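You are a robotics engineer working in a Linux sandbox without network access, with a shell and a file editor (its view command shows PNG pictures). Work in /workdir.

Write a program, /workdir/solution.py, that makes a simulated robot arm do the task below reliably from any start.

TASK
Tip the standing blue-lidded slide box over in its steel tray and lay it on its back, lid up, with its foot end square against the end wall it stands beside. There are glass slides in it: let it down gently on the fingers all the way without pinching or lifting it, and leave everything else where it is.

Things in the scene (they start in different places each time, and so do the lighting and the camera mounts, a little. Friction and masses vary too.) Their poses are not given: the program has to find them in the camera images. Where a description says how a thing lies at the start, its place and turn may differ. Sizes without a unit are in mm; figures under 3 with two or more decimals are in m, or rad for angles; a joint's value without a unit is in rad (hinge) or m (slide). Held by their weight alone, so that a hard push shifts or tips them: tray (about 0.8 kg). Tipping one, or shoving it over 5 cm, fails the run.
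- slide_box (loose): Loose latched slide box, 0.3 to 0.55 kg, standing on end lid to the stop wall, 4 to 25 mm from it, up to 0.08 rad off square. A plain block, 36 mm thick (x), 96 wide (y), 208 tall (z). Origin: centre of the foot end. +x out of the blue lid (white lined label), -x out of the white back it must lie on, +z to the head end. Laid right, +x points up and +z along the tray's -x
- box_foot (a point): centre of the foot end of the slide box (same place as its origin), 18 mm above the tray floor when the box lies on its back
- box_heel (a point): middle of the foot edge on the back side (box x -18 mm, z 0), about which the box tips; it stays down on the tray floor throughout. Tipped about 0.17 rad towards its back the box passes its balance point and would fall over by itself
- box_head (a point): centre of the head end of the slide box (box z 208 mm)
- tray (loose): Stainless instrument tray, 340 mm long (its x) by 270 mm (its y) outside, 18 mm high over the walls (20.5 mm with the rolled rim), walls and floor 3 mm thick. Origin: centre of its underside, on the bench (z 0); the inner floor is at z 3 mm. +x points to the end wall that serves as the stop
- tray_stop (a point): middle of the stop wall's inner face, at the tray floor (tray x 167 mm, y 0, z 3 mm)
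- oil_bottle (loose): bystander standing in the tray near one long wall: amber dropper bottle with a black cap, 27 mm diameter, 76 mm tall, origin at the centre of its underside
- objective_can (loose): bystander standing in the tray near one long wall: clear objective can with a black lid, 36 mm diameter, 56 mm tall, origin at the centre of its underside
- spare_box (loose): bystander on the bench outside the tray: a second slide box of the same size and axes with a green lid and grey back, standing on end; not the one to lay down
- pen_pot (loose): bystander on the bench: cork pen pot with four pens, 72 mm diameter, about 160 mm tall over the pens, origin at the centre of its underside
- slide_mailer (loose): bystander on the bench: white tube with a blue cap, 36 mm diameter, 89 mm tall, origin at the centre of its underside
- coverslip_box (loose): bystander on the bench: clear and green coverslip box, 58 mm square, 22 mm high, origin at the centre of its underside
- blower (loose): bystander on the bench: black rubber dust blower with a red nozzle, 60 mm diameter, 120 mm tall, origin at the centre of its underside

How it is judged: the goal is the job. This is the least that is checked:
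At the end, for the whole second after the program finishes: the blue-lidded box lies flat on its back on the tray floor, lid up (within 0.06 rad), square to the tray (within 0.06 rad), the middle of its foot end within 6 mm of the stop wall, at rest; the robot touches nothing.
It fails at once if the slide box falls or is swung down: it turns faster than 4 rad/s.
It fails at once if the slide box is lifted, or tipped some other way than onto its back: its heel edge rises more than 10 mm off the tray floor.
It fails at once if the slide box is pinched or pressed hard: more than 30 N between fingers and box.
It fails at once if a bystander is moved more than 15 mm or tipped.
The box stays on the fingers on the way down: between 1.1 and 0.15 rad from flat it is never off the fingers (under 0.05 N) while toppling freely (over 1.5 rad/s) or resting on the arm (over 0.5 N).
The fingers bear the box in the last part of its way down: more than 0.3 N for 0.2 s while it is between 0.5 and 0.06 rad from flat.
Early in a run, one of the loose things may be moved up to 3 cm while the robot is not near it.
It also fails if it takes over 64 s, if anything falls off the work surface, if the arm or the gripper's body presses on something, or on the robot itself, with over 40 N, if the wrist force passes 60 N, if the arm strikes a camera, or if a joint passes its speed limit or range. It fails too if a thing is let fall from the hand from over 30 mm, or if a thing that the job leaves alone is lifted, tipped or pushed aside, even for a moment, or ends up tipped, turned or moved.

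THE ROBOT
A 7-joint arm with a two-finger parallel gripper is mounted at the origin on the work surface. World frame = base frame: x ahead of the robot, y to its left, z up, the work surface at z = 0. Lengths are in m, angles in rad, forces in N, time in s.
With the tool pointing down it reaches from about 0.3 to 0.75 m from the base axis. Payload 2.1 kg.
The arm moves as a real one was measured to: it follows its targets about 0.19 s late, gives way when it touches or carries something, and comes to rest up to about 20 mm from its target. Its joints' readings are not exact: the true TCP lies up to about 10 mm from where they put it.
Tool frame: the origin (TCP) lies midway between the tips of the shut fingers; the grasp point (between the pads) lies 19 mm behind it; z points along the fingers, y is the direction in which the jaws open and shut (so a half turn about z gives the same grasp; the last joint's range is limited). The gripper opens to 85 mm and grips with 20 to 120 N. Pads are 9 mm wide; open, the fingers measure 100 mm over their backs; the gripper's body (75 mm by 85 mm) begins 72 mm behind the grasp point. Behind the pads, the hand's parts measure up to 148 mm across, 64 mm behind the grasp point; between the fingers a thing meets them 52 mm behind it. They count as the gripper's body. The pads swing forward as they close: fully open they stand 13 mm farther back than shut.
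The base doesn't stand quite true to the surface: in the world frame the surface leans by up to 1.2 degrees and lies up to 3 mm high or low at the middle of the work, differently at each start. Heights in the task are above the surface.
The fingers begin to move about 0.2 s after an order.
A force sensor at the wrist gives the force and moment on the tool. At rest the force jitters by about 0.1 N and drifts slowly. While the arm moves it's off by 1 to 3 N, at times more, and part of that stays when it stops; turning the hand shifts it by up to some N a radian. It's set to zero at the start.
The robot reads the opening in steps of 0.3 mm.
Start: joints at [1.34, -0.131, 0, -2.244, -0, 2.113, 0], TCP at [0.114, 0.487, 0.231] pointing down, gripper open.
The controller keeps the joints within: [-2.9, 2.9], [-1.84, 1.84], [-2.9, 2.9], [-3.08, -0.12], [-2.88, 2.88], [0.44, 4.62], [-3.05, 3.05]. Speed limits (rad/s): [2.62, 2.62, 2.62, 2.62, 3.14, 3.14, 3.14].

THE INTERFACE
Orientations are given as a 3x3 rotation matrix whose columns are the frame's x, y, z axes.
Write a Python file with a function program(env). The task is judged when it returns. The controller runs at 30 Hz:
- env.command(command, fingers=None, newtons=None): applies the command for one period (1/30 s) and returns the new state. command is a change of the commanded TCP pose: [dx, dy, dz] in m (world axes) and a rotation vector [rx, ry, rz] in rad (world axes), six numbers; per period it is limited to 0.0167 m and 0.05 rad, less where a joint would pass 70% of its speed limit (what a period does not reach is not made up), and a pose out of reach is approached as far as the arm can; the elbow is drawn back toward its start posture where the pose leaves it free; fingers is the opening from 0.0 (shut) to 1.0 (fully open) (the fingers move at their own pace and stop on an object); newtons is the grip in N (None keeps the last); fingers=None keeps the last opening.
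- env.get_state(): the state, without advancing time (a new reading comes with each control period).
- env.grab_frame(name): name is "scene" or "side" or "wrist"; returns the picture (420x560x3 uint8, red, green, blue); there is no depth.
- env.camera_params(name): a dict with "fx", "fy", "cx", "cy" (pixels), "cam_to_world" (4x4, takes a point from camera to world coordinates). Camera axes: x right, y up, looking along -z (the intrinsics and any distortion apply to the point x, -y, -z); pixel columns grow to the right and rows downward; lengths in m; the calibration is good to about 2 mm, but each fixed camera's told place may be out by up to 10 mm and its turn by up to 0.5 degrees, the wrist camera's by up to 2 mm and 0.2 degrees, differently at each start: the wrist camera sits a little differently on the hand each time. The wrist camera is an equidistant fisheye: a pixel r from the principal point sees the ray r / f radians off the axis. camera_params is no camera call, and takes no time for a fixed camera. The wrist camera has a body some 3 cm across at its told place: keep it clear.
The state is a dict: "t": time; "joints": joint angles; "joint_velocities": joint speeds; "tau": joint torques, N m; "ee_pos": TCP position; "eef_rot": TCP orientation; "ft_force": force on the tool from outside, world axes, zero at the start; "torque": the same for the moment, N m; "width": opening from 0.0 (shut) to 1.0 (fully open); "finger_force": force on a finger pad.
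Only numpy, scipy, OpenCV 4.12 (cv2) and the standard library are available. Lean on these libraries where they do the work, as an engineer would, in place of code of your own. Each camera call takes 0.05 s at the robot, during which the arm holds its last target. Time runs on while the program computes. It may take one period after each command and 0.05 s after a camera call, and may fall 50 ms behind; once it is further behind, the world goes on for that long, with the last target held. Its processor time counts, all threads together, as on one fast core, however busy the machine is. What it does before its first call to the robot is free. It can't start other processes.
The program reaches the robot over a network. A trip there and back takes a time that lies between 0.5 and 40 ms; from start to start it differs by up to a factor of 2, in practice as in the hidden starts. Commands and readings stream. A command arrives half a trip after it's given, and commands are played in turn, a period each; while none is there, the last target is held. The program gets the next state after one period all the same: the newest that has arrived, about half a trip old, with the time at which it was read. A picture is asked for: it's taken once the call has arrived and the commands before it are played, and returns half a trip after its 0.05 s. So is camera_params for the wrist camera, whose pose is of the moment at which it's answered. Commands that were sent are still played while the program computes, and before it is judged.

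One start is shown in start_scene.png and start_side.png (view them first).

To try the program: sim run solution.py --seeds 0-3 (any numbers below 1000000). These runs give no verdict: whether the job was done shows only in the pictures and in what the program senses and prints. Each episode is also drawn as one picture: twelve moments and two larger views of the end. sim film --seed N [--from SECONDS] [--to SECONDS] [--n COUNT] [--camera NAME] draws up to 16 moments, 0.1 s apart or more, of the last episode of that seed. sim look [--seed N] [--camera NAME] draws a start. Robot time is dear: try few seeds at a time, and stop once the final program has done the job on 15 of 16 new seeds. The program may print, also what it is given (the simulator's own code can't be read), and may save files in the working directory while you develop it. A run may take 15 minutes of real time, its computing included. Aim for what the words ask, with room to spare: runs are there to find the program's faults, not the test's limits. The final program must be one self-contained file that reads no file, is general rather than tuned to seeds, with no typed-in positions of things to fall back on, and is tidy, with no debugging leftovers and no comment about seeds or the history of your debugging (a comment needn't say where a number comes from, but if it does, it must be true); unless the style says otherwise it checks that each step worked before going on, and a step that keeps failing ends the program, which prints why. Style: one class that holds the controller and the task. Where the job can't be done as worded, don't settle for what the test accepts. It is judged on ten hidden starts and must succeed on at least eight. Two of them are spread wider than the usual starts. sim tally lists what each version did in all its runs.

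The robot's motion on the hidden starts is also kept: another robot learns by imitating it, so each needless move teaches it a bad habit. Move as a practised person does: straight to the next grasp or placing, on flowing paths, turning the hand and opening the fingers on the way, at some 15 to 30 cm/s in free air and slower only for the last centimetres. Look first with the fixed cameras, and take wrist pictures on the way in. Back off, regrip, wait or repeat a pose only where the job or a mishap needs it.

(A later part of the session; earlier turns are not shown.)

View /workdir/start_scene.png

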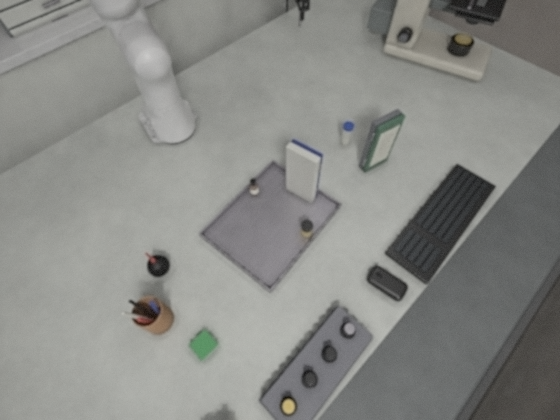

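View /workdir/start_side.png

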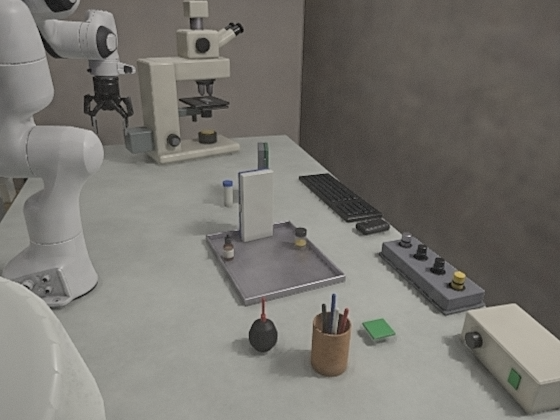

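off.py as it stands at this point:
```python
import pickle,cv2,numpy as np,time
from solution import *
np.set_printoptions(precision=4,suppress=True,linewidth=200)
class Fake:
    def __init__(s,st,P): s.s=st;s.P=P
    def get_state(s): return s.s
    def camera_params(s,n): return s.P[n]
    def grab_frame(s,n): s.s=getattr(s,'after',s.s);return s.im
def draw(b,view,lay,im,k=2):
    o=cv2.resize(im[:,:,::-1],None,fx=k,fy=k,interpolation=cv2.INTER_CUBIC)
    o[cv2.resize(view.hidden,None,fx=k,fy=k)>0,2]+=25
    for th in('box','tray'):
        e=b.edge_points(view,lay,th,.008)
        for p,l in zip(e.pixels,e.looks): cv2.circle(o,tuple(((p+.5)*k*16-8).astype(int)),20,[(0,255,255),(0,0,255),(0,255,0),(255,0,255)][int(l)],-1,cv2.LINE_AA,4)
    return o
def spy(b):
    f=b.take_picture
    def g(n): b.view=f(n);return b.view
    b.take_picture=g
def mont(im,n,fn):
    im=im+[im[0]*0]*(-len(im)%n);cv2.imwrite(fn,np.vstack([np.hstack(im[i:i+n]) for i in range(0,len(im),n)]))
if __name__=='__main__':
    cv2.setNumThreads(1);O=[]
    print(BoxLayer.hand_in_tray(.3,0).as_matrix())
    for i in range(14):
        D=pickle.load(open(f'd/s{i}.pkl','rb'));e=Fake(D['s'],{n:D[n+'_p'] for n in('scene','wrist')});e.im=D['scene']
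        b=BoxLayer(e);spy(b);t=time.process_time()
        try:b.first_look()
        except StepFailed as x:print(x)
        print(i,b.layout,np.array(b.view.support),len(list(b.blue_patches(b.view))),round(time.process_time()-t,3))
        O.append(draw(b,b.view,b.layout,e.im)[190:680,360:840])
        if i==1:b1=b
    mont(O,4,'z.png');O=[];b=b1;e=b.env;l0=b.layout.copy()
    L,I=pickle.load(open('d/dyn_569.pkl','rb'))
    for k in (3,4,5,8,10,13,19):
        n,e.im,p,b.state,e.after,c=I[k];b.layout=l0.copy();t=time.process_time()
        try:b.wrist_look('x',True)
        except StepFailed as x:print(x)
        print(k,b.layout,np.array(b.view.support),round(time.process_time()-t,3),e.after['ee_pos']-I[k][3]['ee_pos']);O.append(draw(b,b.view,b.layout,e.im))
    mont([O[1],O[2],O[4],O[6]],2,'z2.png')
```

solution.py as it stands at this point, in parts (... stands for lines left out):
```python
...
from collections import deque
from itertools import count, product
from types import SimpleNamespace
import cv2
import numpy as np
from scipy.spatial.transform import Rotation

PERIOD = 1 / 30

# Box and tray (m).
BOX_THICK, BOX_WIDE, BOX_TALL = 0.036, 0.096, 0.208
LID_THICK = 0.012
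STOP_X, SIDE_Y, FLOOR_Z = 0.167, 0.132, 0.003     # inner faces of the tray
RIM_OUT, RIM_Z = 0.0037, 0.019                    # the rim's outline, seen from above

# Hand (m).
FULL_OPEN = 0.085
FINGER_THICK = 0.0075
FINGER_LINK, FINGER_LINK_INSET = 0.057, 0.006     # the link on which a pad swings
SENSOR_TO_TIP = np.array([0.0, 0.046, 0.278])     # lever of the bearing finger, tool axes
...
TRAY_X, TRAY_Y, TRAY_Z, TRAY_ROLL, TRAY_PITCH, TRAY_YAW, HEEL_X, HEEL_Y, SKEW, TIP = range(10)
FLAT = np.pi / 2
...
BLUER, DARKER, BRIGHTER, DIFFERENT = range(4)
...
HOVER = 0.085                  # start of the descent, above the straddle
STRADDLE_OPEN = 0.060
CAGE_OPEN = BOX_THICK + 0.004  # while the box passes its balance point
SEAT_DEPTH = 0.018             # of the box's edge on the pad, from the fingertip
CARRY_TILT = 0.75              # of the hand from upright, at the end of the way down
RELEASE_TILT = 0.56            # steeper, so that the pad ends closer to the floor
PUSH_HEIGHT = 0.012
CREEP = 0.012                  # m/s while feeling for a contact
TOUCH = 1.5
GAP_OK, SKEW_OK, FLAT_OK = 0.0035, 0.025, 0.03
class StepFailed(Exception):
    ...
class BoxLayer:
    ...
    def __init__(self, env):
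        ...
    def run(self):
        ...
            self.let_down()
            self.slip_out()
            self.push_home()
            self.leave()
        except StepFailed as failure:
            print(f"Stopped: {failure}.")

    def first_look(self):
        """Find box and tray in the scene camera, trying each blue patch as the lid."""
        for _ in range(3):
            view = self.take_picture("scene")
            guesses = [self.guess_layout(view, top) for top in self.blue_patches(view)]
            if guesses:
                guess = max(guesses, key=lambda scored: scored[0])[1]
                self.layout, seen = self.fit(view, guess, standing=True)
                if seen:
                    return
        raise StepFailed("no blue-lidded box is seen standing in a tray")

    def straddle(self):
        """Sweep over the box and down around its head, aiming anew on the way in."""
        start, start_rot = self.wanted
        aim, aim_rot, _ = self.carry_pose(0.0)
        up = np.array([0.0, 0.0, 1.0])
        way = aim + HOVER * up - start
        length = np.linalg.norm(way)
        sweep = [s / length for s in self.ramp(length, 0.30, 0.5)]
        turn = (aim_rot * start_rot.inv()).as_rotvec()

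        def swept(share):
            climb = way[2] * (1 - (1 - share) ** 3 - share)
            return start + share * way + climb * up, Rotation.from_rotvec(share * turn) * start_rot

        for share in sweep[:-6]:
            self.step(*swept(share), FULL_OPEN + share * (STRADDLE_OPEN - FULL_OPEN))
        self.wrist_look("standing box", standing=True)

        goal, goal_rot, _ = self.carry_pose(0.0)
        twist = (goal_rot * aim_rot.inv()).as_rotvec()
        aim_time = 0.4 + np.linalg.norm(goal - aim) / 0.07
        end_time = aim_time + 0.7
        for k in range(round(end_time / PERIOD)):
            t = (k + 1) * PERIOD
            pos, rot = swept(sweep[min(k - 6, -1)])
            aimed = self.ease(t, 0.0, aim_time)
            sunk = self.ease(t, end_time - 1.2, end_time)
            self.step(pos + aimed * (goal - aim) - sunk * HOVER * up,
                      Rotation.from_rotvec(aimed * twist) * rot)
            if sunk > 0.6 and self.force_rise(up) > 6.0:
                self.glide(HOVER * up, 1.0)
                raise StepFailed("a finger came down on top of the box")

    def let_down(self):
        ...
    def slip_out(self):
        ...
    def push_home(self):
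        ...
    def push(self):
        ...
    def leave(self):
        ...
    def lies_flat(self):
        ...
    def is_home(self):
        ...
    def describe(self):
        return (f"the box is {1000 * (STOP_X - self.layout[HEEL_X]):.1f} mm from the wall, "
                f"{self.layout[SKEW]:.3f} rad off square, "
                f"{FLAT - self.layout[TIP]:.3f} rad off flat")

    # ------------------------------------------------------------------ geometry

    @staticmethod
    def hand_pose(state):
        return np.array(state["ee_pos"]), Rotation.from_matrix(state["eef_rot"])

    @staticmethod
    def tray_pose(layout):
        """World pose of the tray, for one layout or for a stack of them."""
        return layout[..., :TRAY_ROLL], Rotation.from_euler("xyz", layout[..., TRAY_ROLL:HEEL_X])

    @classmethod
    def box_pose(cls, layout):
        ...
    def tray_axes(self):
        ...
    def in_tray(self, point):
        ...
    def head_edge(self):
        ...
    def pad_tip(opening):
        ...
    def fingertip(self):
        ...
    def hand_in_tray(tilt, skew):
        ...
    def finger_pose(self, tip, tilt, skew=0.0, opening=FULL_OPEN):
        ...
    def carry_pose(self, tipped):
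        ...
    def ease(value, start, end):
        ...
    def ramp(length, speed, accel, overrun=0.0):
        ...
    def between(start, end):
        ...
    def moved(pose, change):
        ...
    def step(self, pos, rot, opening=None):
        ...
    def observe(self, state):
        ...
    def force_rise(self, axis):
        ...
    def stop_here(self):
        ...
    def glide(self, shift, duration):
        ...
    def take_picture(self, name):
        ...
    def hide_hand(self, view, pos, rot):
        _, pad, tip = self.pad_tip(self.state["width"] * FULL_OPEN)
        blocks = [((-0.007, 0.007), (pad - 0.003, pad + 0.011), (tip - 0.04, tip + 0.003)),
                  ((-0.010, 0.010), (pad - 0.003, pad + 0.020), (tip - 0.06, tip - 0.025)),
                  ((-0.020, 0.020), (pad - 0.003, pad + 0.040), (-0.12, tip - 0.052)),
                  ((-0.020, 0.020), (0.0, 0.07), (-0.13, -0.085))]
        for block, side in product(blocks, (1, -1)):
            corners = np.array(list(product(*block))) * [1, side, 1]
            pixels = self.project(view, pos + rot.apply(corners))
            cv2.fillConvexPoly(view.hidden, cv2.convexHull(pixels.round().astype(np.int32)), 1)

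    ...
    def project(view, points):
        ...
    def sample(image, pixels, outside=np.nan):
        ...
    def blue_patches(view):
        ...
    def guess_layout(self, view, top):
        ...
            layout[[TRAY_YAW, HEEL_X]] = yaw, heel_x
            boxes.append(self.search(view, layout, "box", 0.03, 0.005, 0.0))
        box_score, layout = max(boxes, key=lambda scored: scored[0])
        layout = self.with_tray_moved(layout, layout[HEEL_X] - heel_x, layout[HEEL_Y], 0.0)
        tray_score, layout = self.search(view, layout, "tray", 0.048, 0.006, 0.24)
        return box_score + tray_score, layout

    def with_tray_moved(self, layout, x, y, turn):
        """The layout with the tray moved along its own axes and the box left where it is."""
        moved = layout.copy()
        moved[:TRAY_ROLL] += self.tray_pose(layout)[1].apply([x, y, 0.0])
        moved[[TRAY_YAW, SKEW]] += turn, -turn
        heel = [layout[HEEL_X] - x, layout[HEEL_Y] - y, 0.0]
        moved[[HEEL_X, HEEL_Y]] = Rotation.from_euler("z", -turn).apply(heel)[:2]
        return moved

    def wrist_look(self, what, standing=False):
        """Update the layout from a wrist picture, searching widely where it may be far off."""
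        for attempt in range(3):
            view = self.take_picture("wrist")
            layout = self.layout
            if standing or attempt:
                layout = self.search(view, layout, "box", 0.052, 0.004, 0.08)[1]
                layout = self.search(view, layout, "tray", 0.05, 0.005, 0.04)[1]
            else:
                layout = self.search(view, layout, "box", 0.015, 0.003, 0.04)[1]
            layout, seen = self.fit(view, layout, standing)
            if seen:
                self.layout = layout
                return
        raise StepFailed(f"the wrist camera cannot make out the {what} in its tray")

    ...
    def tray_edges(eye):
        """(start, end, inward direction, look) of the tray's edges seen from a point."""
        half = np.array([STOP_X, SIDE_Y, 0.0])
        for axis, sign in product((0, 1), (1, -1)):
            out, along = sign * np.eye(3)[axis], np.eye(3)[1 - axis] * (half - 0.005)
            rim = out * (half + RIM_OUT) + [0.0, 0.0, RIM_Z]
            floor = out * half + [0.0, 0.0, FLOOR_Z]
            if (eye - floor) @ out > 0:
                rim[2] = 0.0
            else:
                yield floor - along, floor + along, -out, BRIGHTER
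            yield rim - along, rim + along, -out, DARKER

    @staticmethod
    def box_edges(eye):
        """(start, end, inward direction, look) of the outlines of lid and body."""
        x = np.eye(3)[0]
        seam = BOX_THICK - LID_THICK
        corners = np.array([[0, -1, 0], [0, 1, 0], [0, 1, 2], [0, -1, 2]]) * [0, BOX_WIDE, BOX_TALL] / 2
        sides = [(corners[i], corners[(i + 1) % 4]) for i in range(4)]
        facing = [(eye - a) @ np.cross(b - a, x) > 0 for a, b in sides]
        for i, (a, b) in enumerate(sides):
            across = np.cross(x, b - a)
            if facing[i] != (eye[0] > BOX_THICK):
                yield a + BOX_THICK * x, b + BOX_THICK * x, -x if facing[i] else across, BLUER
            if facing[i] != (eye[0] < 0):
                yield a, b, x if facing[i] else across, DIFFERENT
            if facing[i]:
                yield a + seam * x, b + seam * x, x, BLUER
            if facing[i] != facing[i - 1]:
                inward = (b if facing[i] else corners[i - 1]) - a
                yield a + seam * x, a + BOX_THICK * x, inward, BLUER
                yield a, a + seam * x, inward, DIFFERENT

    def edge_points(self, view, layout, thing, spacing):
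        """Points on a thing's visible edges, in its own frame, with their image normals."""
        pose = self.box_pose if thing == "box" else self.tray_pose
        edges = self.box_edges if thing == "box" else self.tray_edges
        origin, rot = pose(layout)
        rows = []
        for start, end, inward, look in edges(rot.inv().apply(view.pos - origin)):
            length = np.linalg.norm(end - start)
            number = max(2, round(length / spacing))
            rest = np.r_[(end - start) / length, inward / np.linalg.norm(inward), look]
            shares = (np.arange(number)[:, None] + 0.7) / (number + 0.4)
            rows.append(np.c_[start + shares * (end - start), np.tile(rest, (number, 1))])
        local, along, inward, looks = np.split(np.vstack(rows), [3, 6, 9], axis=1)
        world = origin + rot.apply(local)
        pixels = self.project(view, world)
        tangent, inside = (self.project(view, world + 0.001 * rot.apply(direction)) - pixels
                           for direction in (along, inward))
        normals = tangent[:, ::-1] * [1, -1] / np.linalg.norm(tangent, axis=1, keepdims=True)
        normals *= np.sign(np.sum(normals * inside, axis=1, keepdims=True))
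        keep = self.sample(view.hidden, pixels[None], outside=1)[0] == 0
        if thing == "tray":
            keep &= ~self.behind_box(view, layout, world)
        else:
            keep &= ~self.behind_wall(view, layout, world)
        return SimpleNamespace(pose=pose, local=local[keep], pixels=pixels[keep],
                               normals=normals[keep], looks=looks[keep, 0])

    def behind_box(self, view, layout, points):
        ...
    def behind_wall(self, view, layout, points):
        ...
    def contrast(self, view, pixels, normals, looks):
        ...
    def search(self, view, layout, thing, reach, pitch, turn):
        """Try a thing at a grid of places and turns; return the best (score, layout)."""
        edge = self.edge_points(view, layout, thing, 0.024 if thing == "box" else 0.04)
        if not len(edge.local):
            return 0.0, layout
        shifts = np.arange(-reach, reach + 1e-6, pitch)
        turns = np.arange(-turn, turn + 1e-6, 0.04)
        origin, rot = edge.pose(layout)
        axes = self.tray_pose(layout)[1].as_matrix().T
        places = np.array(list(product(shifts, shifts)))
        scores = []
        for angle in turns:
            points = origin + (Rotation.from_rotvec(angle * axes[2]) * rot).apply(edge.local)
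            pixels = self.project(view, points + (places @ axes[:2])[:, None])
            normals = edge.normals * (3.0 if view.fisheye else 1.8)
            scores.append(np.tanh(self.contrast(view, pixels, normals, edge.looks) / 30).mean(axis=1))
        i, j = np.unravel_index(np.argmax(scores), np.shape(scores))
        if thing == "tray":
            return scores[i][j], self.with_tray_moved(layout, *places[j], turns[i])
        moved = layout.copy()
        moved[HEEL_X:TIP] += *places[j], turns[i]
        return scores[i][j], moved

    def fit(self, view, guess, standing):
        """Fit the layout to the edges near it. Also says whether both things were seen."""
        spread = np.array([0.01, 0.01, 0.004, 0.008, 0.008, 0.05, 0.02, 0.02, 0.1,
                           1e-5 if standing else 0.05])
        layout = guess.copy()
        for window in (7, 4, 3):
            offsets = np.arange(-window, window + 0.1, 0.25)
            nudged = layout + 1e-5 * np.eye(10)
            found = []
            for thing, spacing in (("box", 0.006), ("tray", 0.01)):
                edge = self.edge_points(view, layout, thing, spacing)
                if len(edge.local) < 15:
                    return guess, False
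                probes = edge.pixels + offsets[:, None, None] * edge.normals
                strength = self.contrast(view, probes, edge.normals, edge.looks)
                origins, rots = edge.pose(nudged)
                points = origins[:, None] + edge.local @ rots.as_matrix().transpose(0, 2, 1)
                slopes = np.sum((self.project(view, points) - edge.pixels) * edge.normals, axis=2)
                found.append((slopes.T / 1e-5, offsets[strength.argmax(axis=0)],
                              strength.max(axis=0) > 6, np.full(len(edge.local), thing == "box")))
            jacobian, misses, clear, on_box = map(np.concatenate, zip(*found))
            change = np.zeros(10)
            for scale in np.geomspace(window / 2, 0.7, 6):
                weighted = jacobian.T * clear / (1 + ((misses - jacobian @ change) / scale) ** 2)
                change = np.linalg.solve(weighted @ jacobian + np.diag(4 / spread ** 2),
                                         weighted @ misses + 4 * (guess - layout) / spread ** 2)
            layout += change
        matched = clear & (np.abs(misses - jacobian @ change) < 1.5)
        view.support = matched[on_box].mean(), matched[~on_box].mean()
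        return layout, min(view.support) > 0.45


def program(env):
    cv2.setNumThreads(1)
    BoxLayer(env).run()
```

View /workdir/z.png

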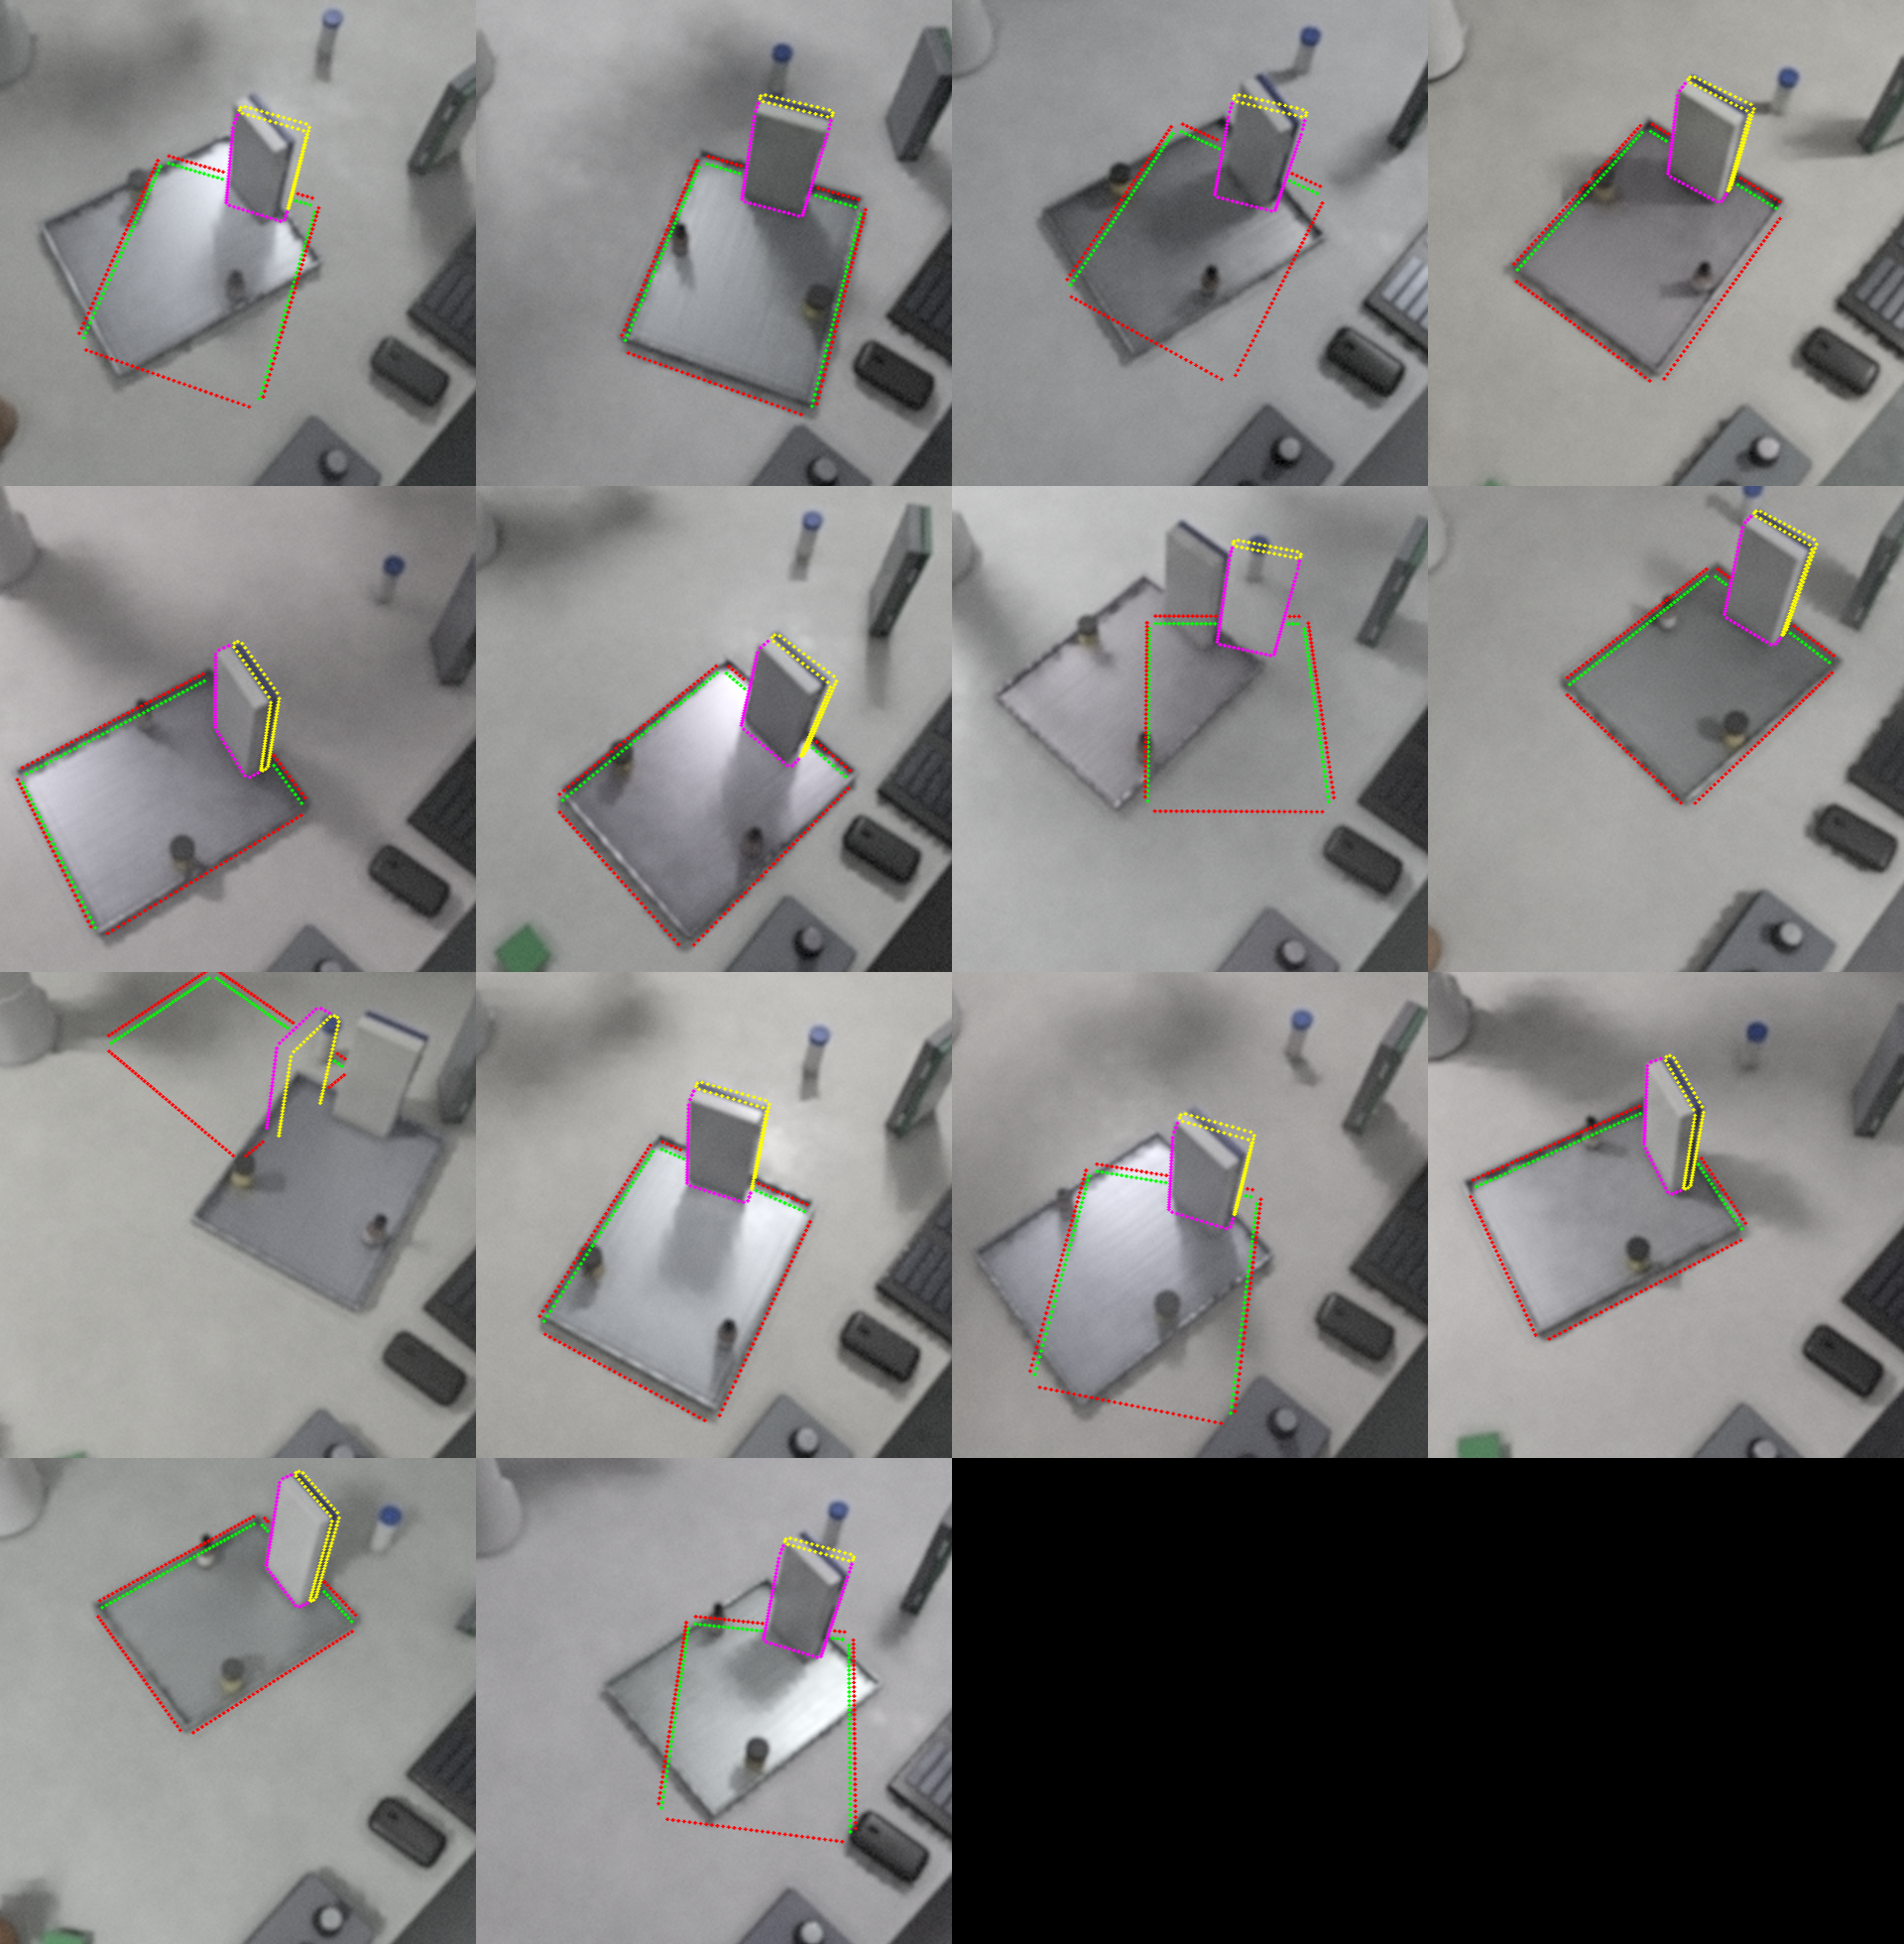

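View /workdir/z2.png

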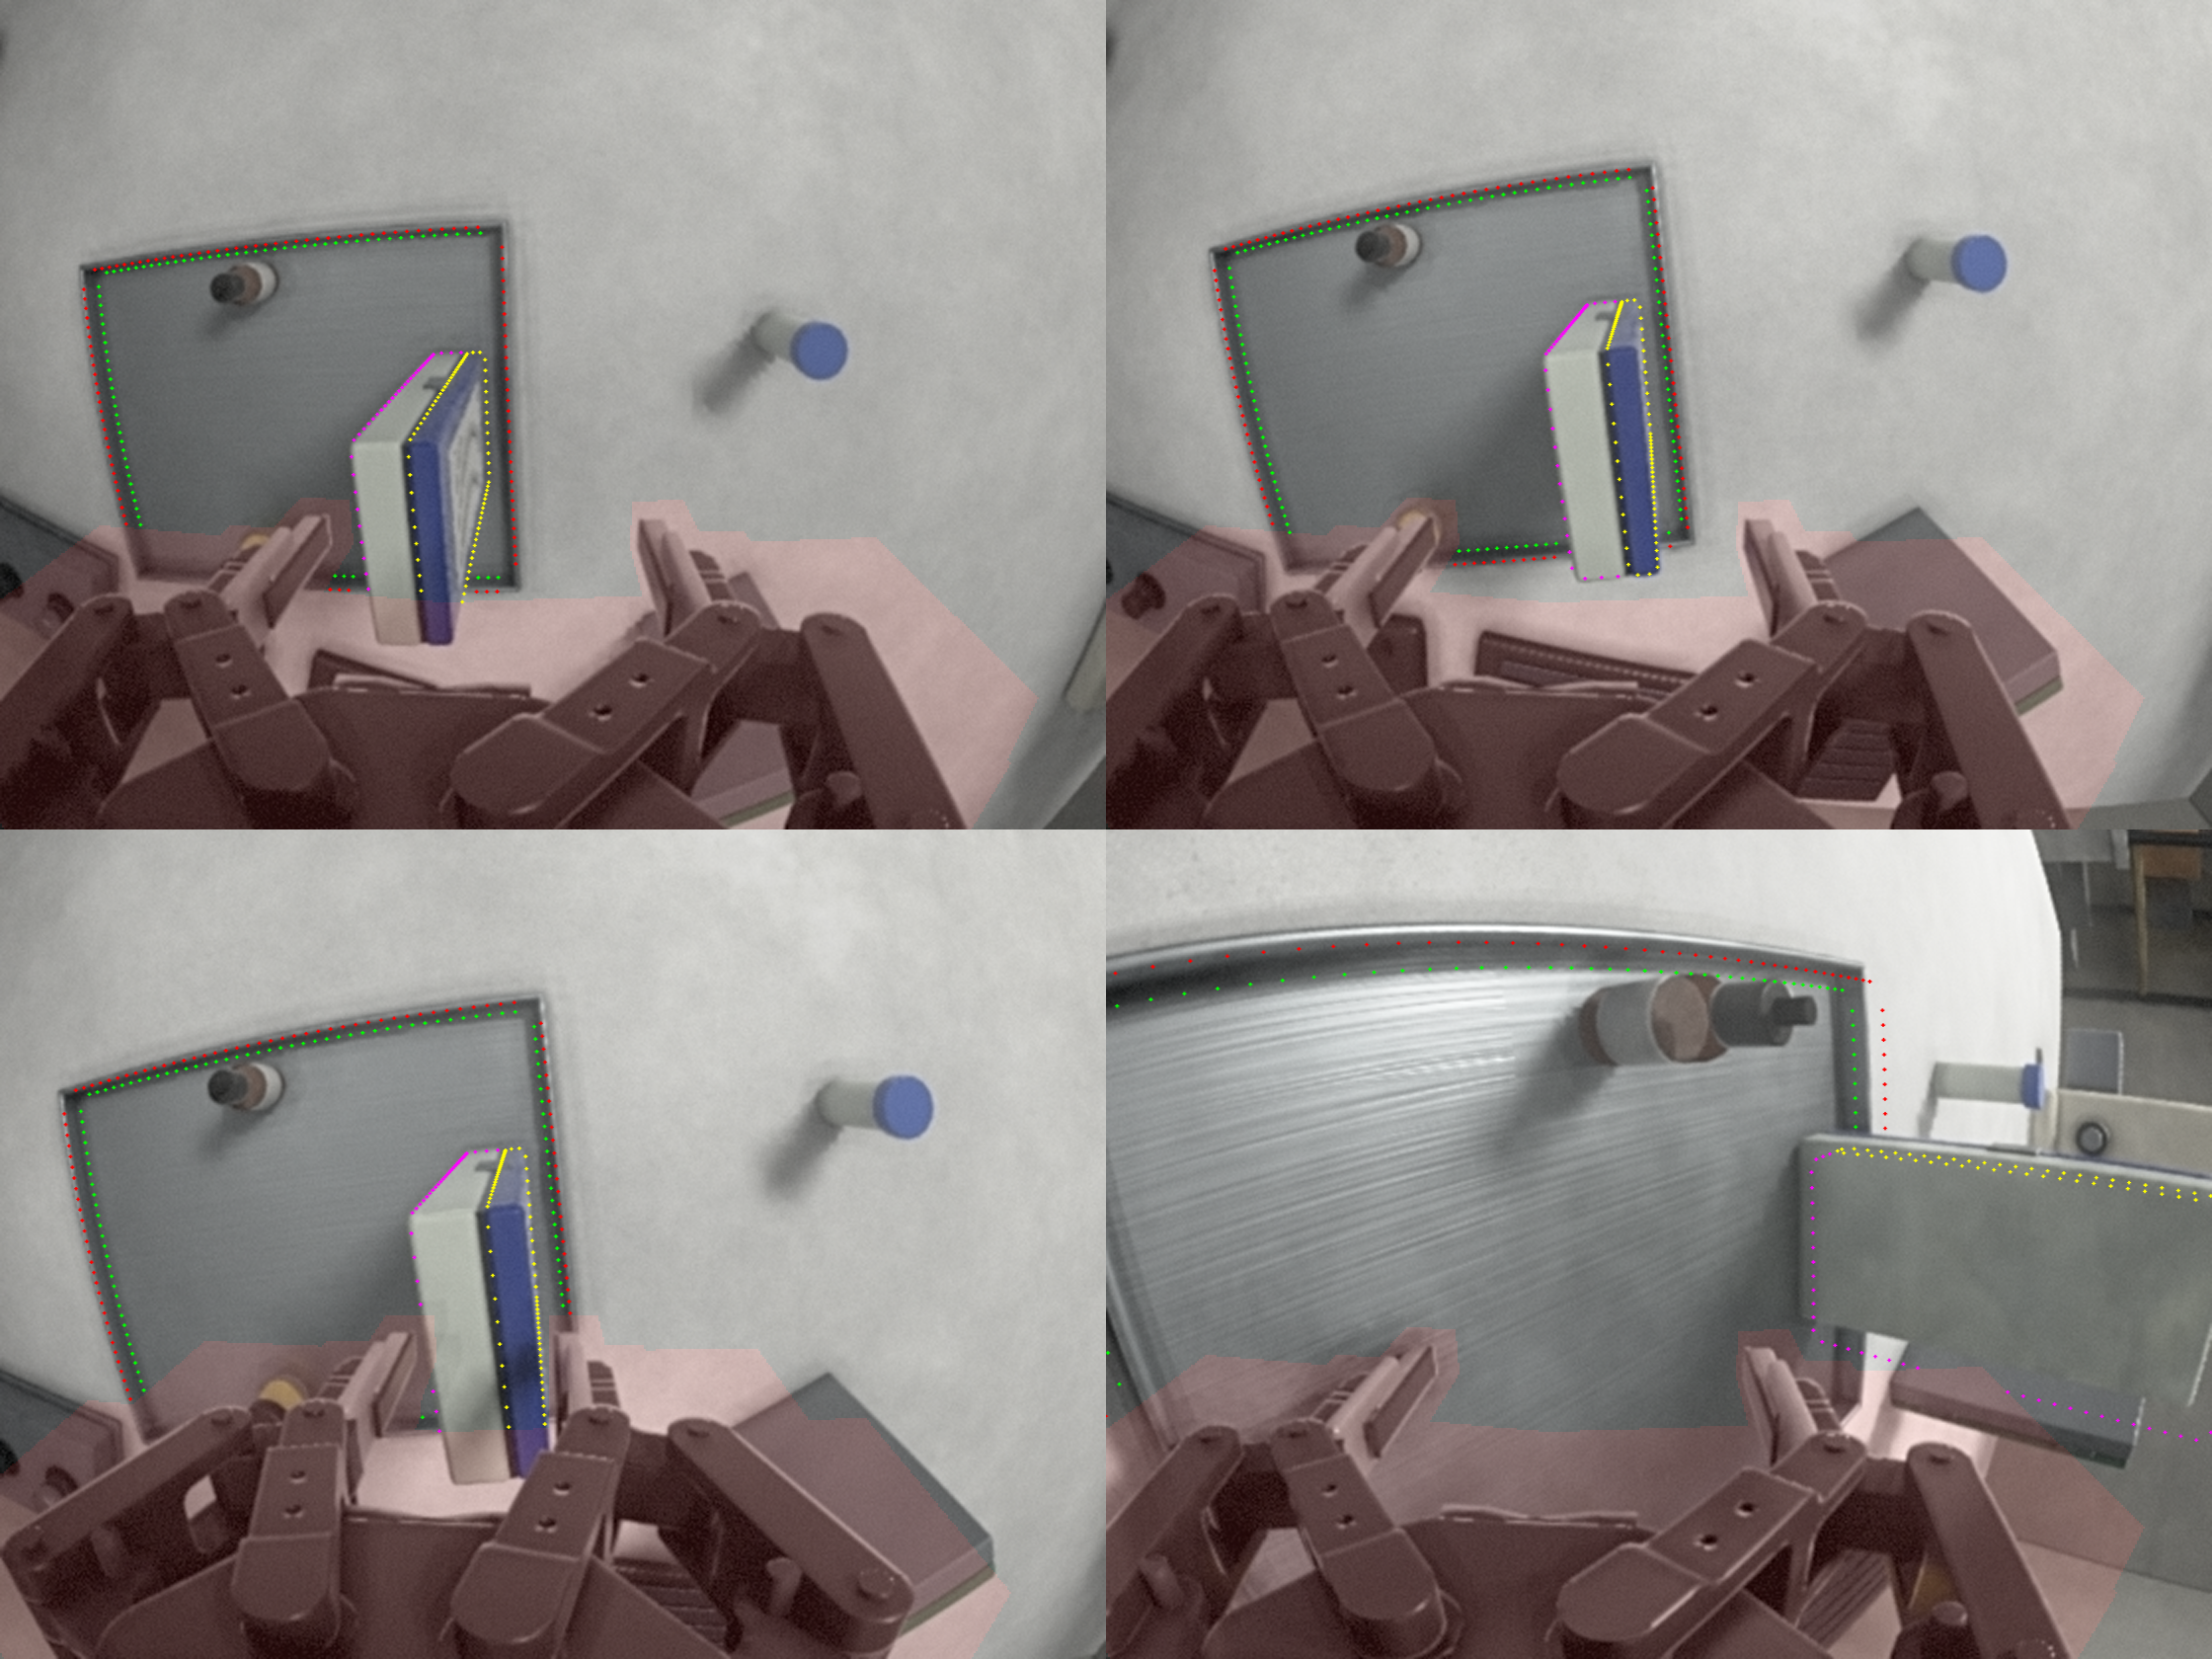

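```bash
cd /workdir; cat > ed.py <<'E'
def sub(a,b,new,fn='/workdir/solution.py'):
    s=open(fn).read();assert s.count(a)==1,(a,s.count(a));i=s.index(a);j=s.index(b,i) if b else i+len(a)
    open(fn,'w').write(s[:i]+new+s[j:])
E
python3 - <<'E'
from ed import sub
sub('    def first_look','    def straddle','''    def first_look(self):
        """Find the tray in a fixed camera, and the box at one of its ends."""
        for name in ("scene", "side", "scene"):
            view = self.take_picture(name)
            guesses = []
            for layout in self.tray_candidates(view):
                tray_score, layout = self.search(view, layout, "tray", 0.016, 0.004, 0.04)
                layout[HEEL_X:] = STOP_X - BOX_THICK - 0.025, 0.0, 0.0, 0.0
                box_score, layout = self.search(view, layout, "box", 0.048, 0.004, 0.08)
                guesses.append((tray_score + box_score, layout))
            guess = max(guesses, key=lambda scored: scored[0])[1]
            self.layout, support = self.fit(view, guess, standing=True)
            if support > 0.35:
                return
        raise StepFailed("no blue-lidded box is seen standing in a tray")

''')
sub('    @staticmethod\n    def blue_patches','    def with_tray_moved','''    def tray_candidates(self, view):
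        """Layouts for the dark outlines of the tray's size within the arm's reach."""
        cell = 0.006
        xs, ys = np.arange(0.0, 1.0, cell), np.arange(-0.7, 0.7, cell)
        plane = np.stack(np.broadcast_arrays(xs, ys[:, None], RIM_Z / 2), axis=-1)
        plan = self.sample(view.grey, self.project(view, plane), outside=0)
        lines = np.tanh(cv2.morphologyEx(plan, cv2.MORPH_BLACKHAT, np.ones((7, 7))) / 15)
        corners = np.array([[1, 1, 0], [1, -1, 0], [-1, -1, 0], [-1, 1, 0]]) * [STOP_X, SIDE_Y, 0]
        half = round(np.hypot(STOP_X, SIDE_Y) / cell) + 6
        matches = []
        for yaw in np.arange(0.0, np.pi, 0.06):
            outline = np.zeros((2 * half + 1, 2 * half + 1), np.float32)
            points = half + Rotation.from_euler("z", yaw).apply(corners)[:, :2] / cell
            cv2.polylines(outline, [points.round().astype(np.int32)], True, 1.0)
            kernel = cv2.GaussianBlur(outline, (0, 0), 1.0) - cv2.GaussianBlur(outline, (0, 0), 3.5)
            _, score, _, (i, j) = cv2.minMaxLoc(cv2.filter2D(lines, -1, kernel / outline.sum()))
            matches.append((score, xs[i], ys[j], yaw))
        for _ in range(2):
            _, x, y, yaw = max(matches)
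            matches = [match for match in matches if abs(np.sin(match[3] - yaw)) > 0.1]
            for end in (0.0, np.pi):
                yield np.array([x, y, 0, 0, 0, yaw - end, STOP_X - BOX_THICK, 0, 0, 0])

''')
sub('''            layout, seen = self.fit(view, layout, standing)
            if seen:''',None,'''            layout, support = self.fit(view, layout, standing)
            if support > 0.4:''')
sub('        view.support =','def program','''        return layout, min(matched[on_box].mean(), matched[~on_box].mean())


''')
sub('Also says whether both things were seen."""',None,'Also returns the share of edges matched."""')
sub('''            rim = out * (half + RIM_OUT)''','    @staticmethod\n    def box_edges','''            floor = out * half + [0.0, 0.0, FLOOR_Z]
            beyond = (eye - floor) @ out
            if beyond > 0:
                outline = out * (half + WALL_THICK)
            else:
                yield floor - along, floor + along, -out, BRIGHTER
                grazing = out * (eye[2] - RIM_Z) - [0.0, 0.0, beyond]
                outline = (out * (half + WALL_THICK) + [0.0, 0.0, RIM_Z]
                           + RIM_RADIUS * grazing / np.linalg.norm(grazing))
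            yield outline - along, outline + along, -out, DARKER

''')
sub('RIM_OUT, RIM_Z','\n','WALL_THICK, RIM_Z, RIM_RADIUS = 0.003, 0.018, 0.0025')
sub('LID_THICK = 0.012',None,'BODY_THICK, LID_THICK = 0.021, 0.012              # a dark groove runs between them')
sub('''                yield a + seam * x, b + seam * x, x, BLUER
''',None,'''                yield a + seam * x, b + seam * x, x, BLUER
                yield a + BODY_THICK * x, b + BODY_THICK * x, x, DARKER
''')
sub('yield a, a + seam * x, inward',None,'yield a, a + BODY_THICK * x, inward')
sub('''            number = max(2, round(length / spacing))
''',None,'''            ends = self.project(view, origin + rot.apply([start, end]))
            number = max(1, round(np.linalg.norm(ends[1] - ends[0]) / spacing))
''')
sub('0.024 if thing == "box" else 0.04)',None,'14 if view.fisheye else 6)')
sub('(("box", 0.006), ("tray", 0.01))',None,'(("box", 3), ("tray", 5))')
sub('''                  ((-0.020, 0.020), (pad - 0.003, pad + 0.040)''','        for block, side','''                  ((-0.017, 0.017), (pad - 0.003, pad + 0.034), (-0.11, tip - 0.058)),
                  ((-0.018, 0.018), (0.0, 0.07), (-0.13, -0.095))]
''')
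s=open('off.py').read()
s=s.replace("    b.take_picture=g\n","    b.take_picture=g\n    ff=b.fit\n    def h(v,*a,**k): r=ff(v,*a,**k);v.support=r[1];return r\n    b.fit=h\n").replace("len(list(b.blue_patches(b.view))),","")
s=s.replace("for n in('scene','wrist')});e.im=D['scene']","for n in('scene','side','wrist')});e.im=D[CAM];e.P['scene']=D[CAM+'_p']").replace("import pickle,","import sys;CAM=(sys.argv+['scene'])[1]\nimport pickle,").replace("[190:680,360:840]","[190:680,360:840][::1,::1]")
open('off.py','w').write(s)
E
python3 off.py side | head -24 | tail -21;python3 off.py; python3 -c "
import cv2
for f in ('z.png','z2.png'): cv2.imwrite(f,cv2.resize(cv2.imread(f),None,fx=.75,fy=.75,interpolation=cv2.INTER_AREA))"
```

View /workdir/z2.png

```text
[[-0.     -0.9553  0.2955]
 [-1.      0.      0.    ]
 [-0.     -0.2955 -0.9553]]
0 [ 0.5079 -0.0267 -0.0008  0.0013 -0.0059  1.3341  0.1433  0.0153 -0.037   0.    ] 0.5494505494505495 0.252
[[-0.     -0.9553  0.2955]
 [-1.      0.      0.    ]
 [-0.     -0.2955 -0.9553]]
0 [ 0.5006 -0.0268  0.0023  0.0016 -0.0037  1.3367  0.1391  0.0151  0.      0.    ] 0.6853932584269663 0.295
Traceback (most recent call last):
  File "/workdir/off.py", line 35, in <module>
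    O.append(draw(b,b.view,b.layout,e.im)[190:680,360:840][::1,::1])
             ~~~~^^^^^^^^^^^^^^^^^^^^^^^^
  File "/workdir/off.py", line 14, in draw
    e=b.edge_points(view,lay,th,.008)
  File "/workdir/solution.py", line 532, in edge_points
    keep = self.sample(view.hidden, pixels[None], outside=1)[0] == 0
           ~~~~~~~~~~~^^^^^^^^^^^^^^^^^^^^^^^^^^^^^^^^^^^^^^
  File "/workdir/solution.py", line 422, in sample
    return cv2.remap(image, pixels.astype(np.float32), None, cv2.INTER_LINEAR,
           ~~~~~~~~~^^^^^^^^^^^^^^^^^^^^^^^^^^^^^^^^^^^^^^^^^^^^^^^^^^^^^^^^^^
cv2.error: OpenCV(4.12.0) /io/opencv/modules/imgproc/src/imgwarp.cpp:1713: error: (-215:Assertion failed) dst.cols < SHRT_MAX && dst.rows < SHRT_MAX && src.cols < SHRT_MAX && src.rows < SHRT_MAX in function 'remap'

Traceback (most recent call last):
  File "/workdir/off.py", line 35, in <module>
    O.append(draw(b,b.view,b.layout,e.im)[190:680,360:840][::1,::1])
             ~~~~^^^^^^^^^^^^^^^^^^^^^^^^
  File "/workdir/off.py", line 14, in draw
    e=b.edge_points(view,lay,th,.008)
  File "/workdir/solution.py", line 532, in edge_points
    keep = self.sample(view.hidden, pixels[None], outside=1)[0] == 0
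           ~~~~~~~~~~~^^^^^^^^^^^^^^^^^^^^^^^^^^^^^^^^^^^^^^
  File "/workdir/solution.py", line 422, in sample
    return cv2.remap(image, pixels.astype(np.float32), None, cv2.INTER_LINEAR,
           ~~~~~~~~~^^^^^^^^^^^^^^^^^^^^^^^^^^^^^^^^^^^^^^^^^^^^^^^^^^^^^^^^^^
cv2.error: OpenCV(4.12.0) /io/opencv/modules/imgproc/src/imgwarp.cpp:1713: error: (-215:Assertion failed) dst.cols < SHRT_MAX && dst.rows < SHRT_MAX && src.cols < SHRT_MAX && src.rows < SHRT_MAX in function 'remap'
```

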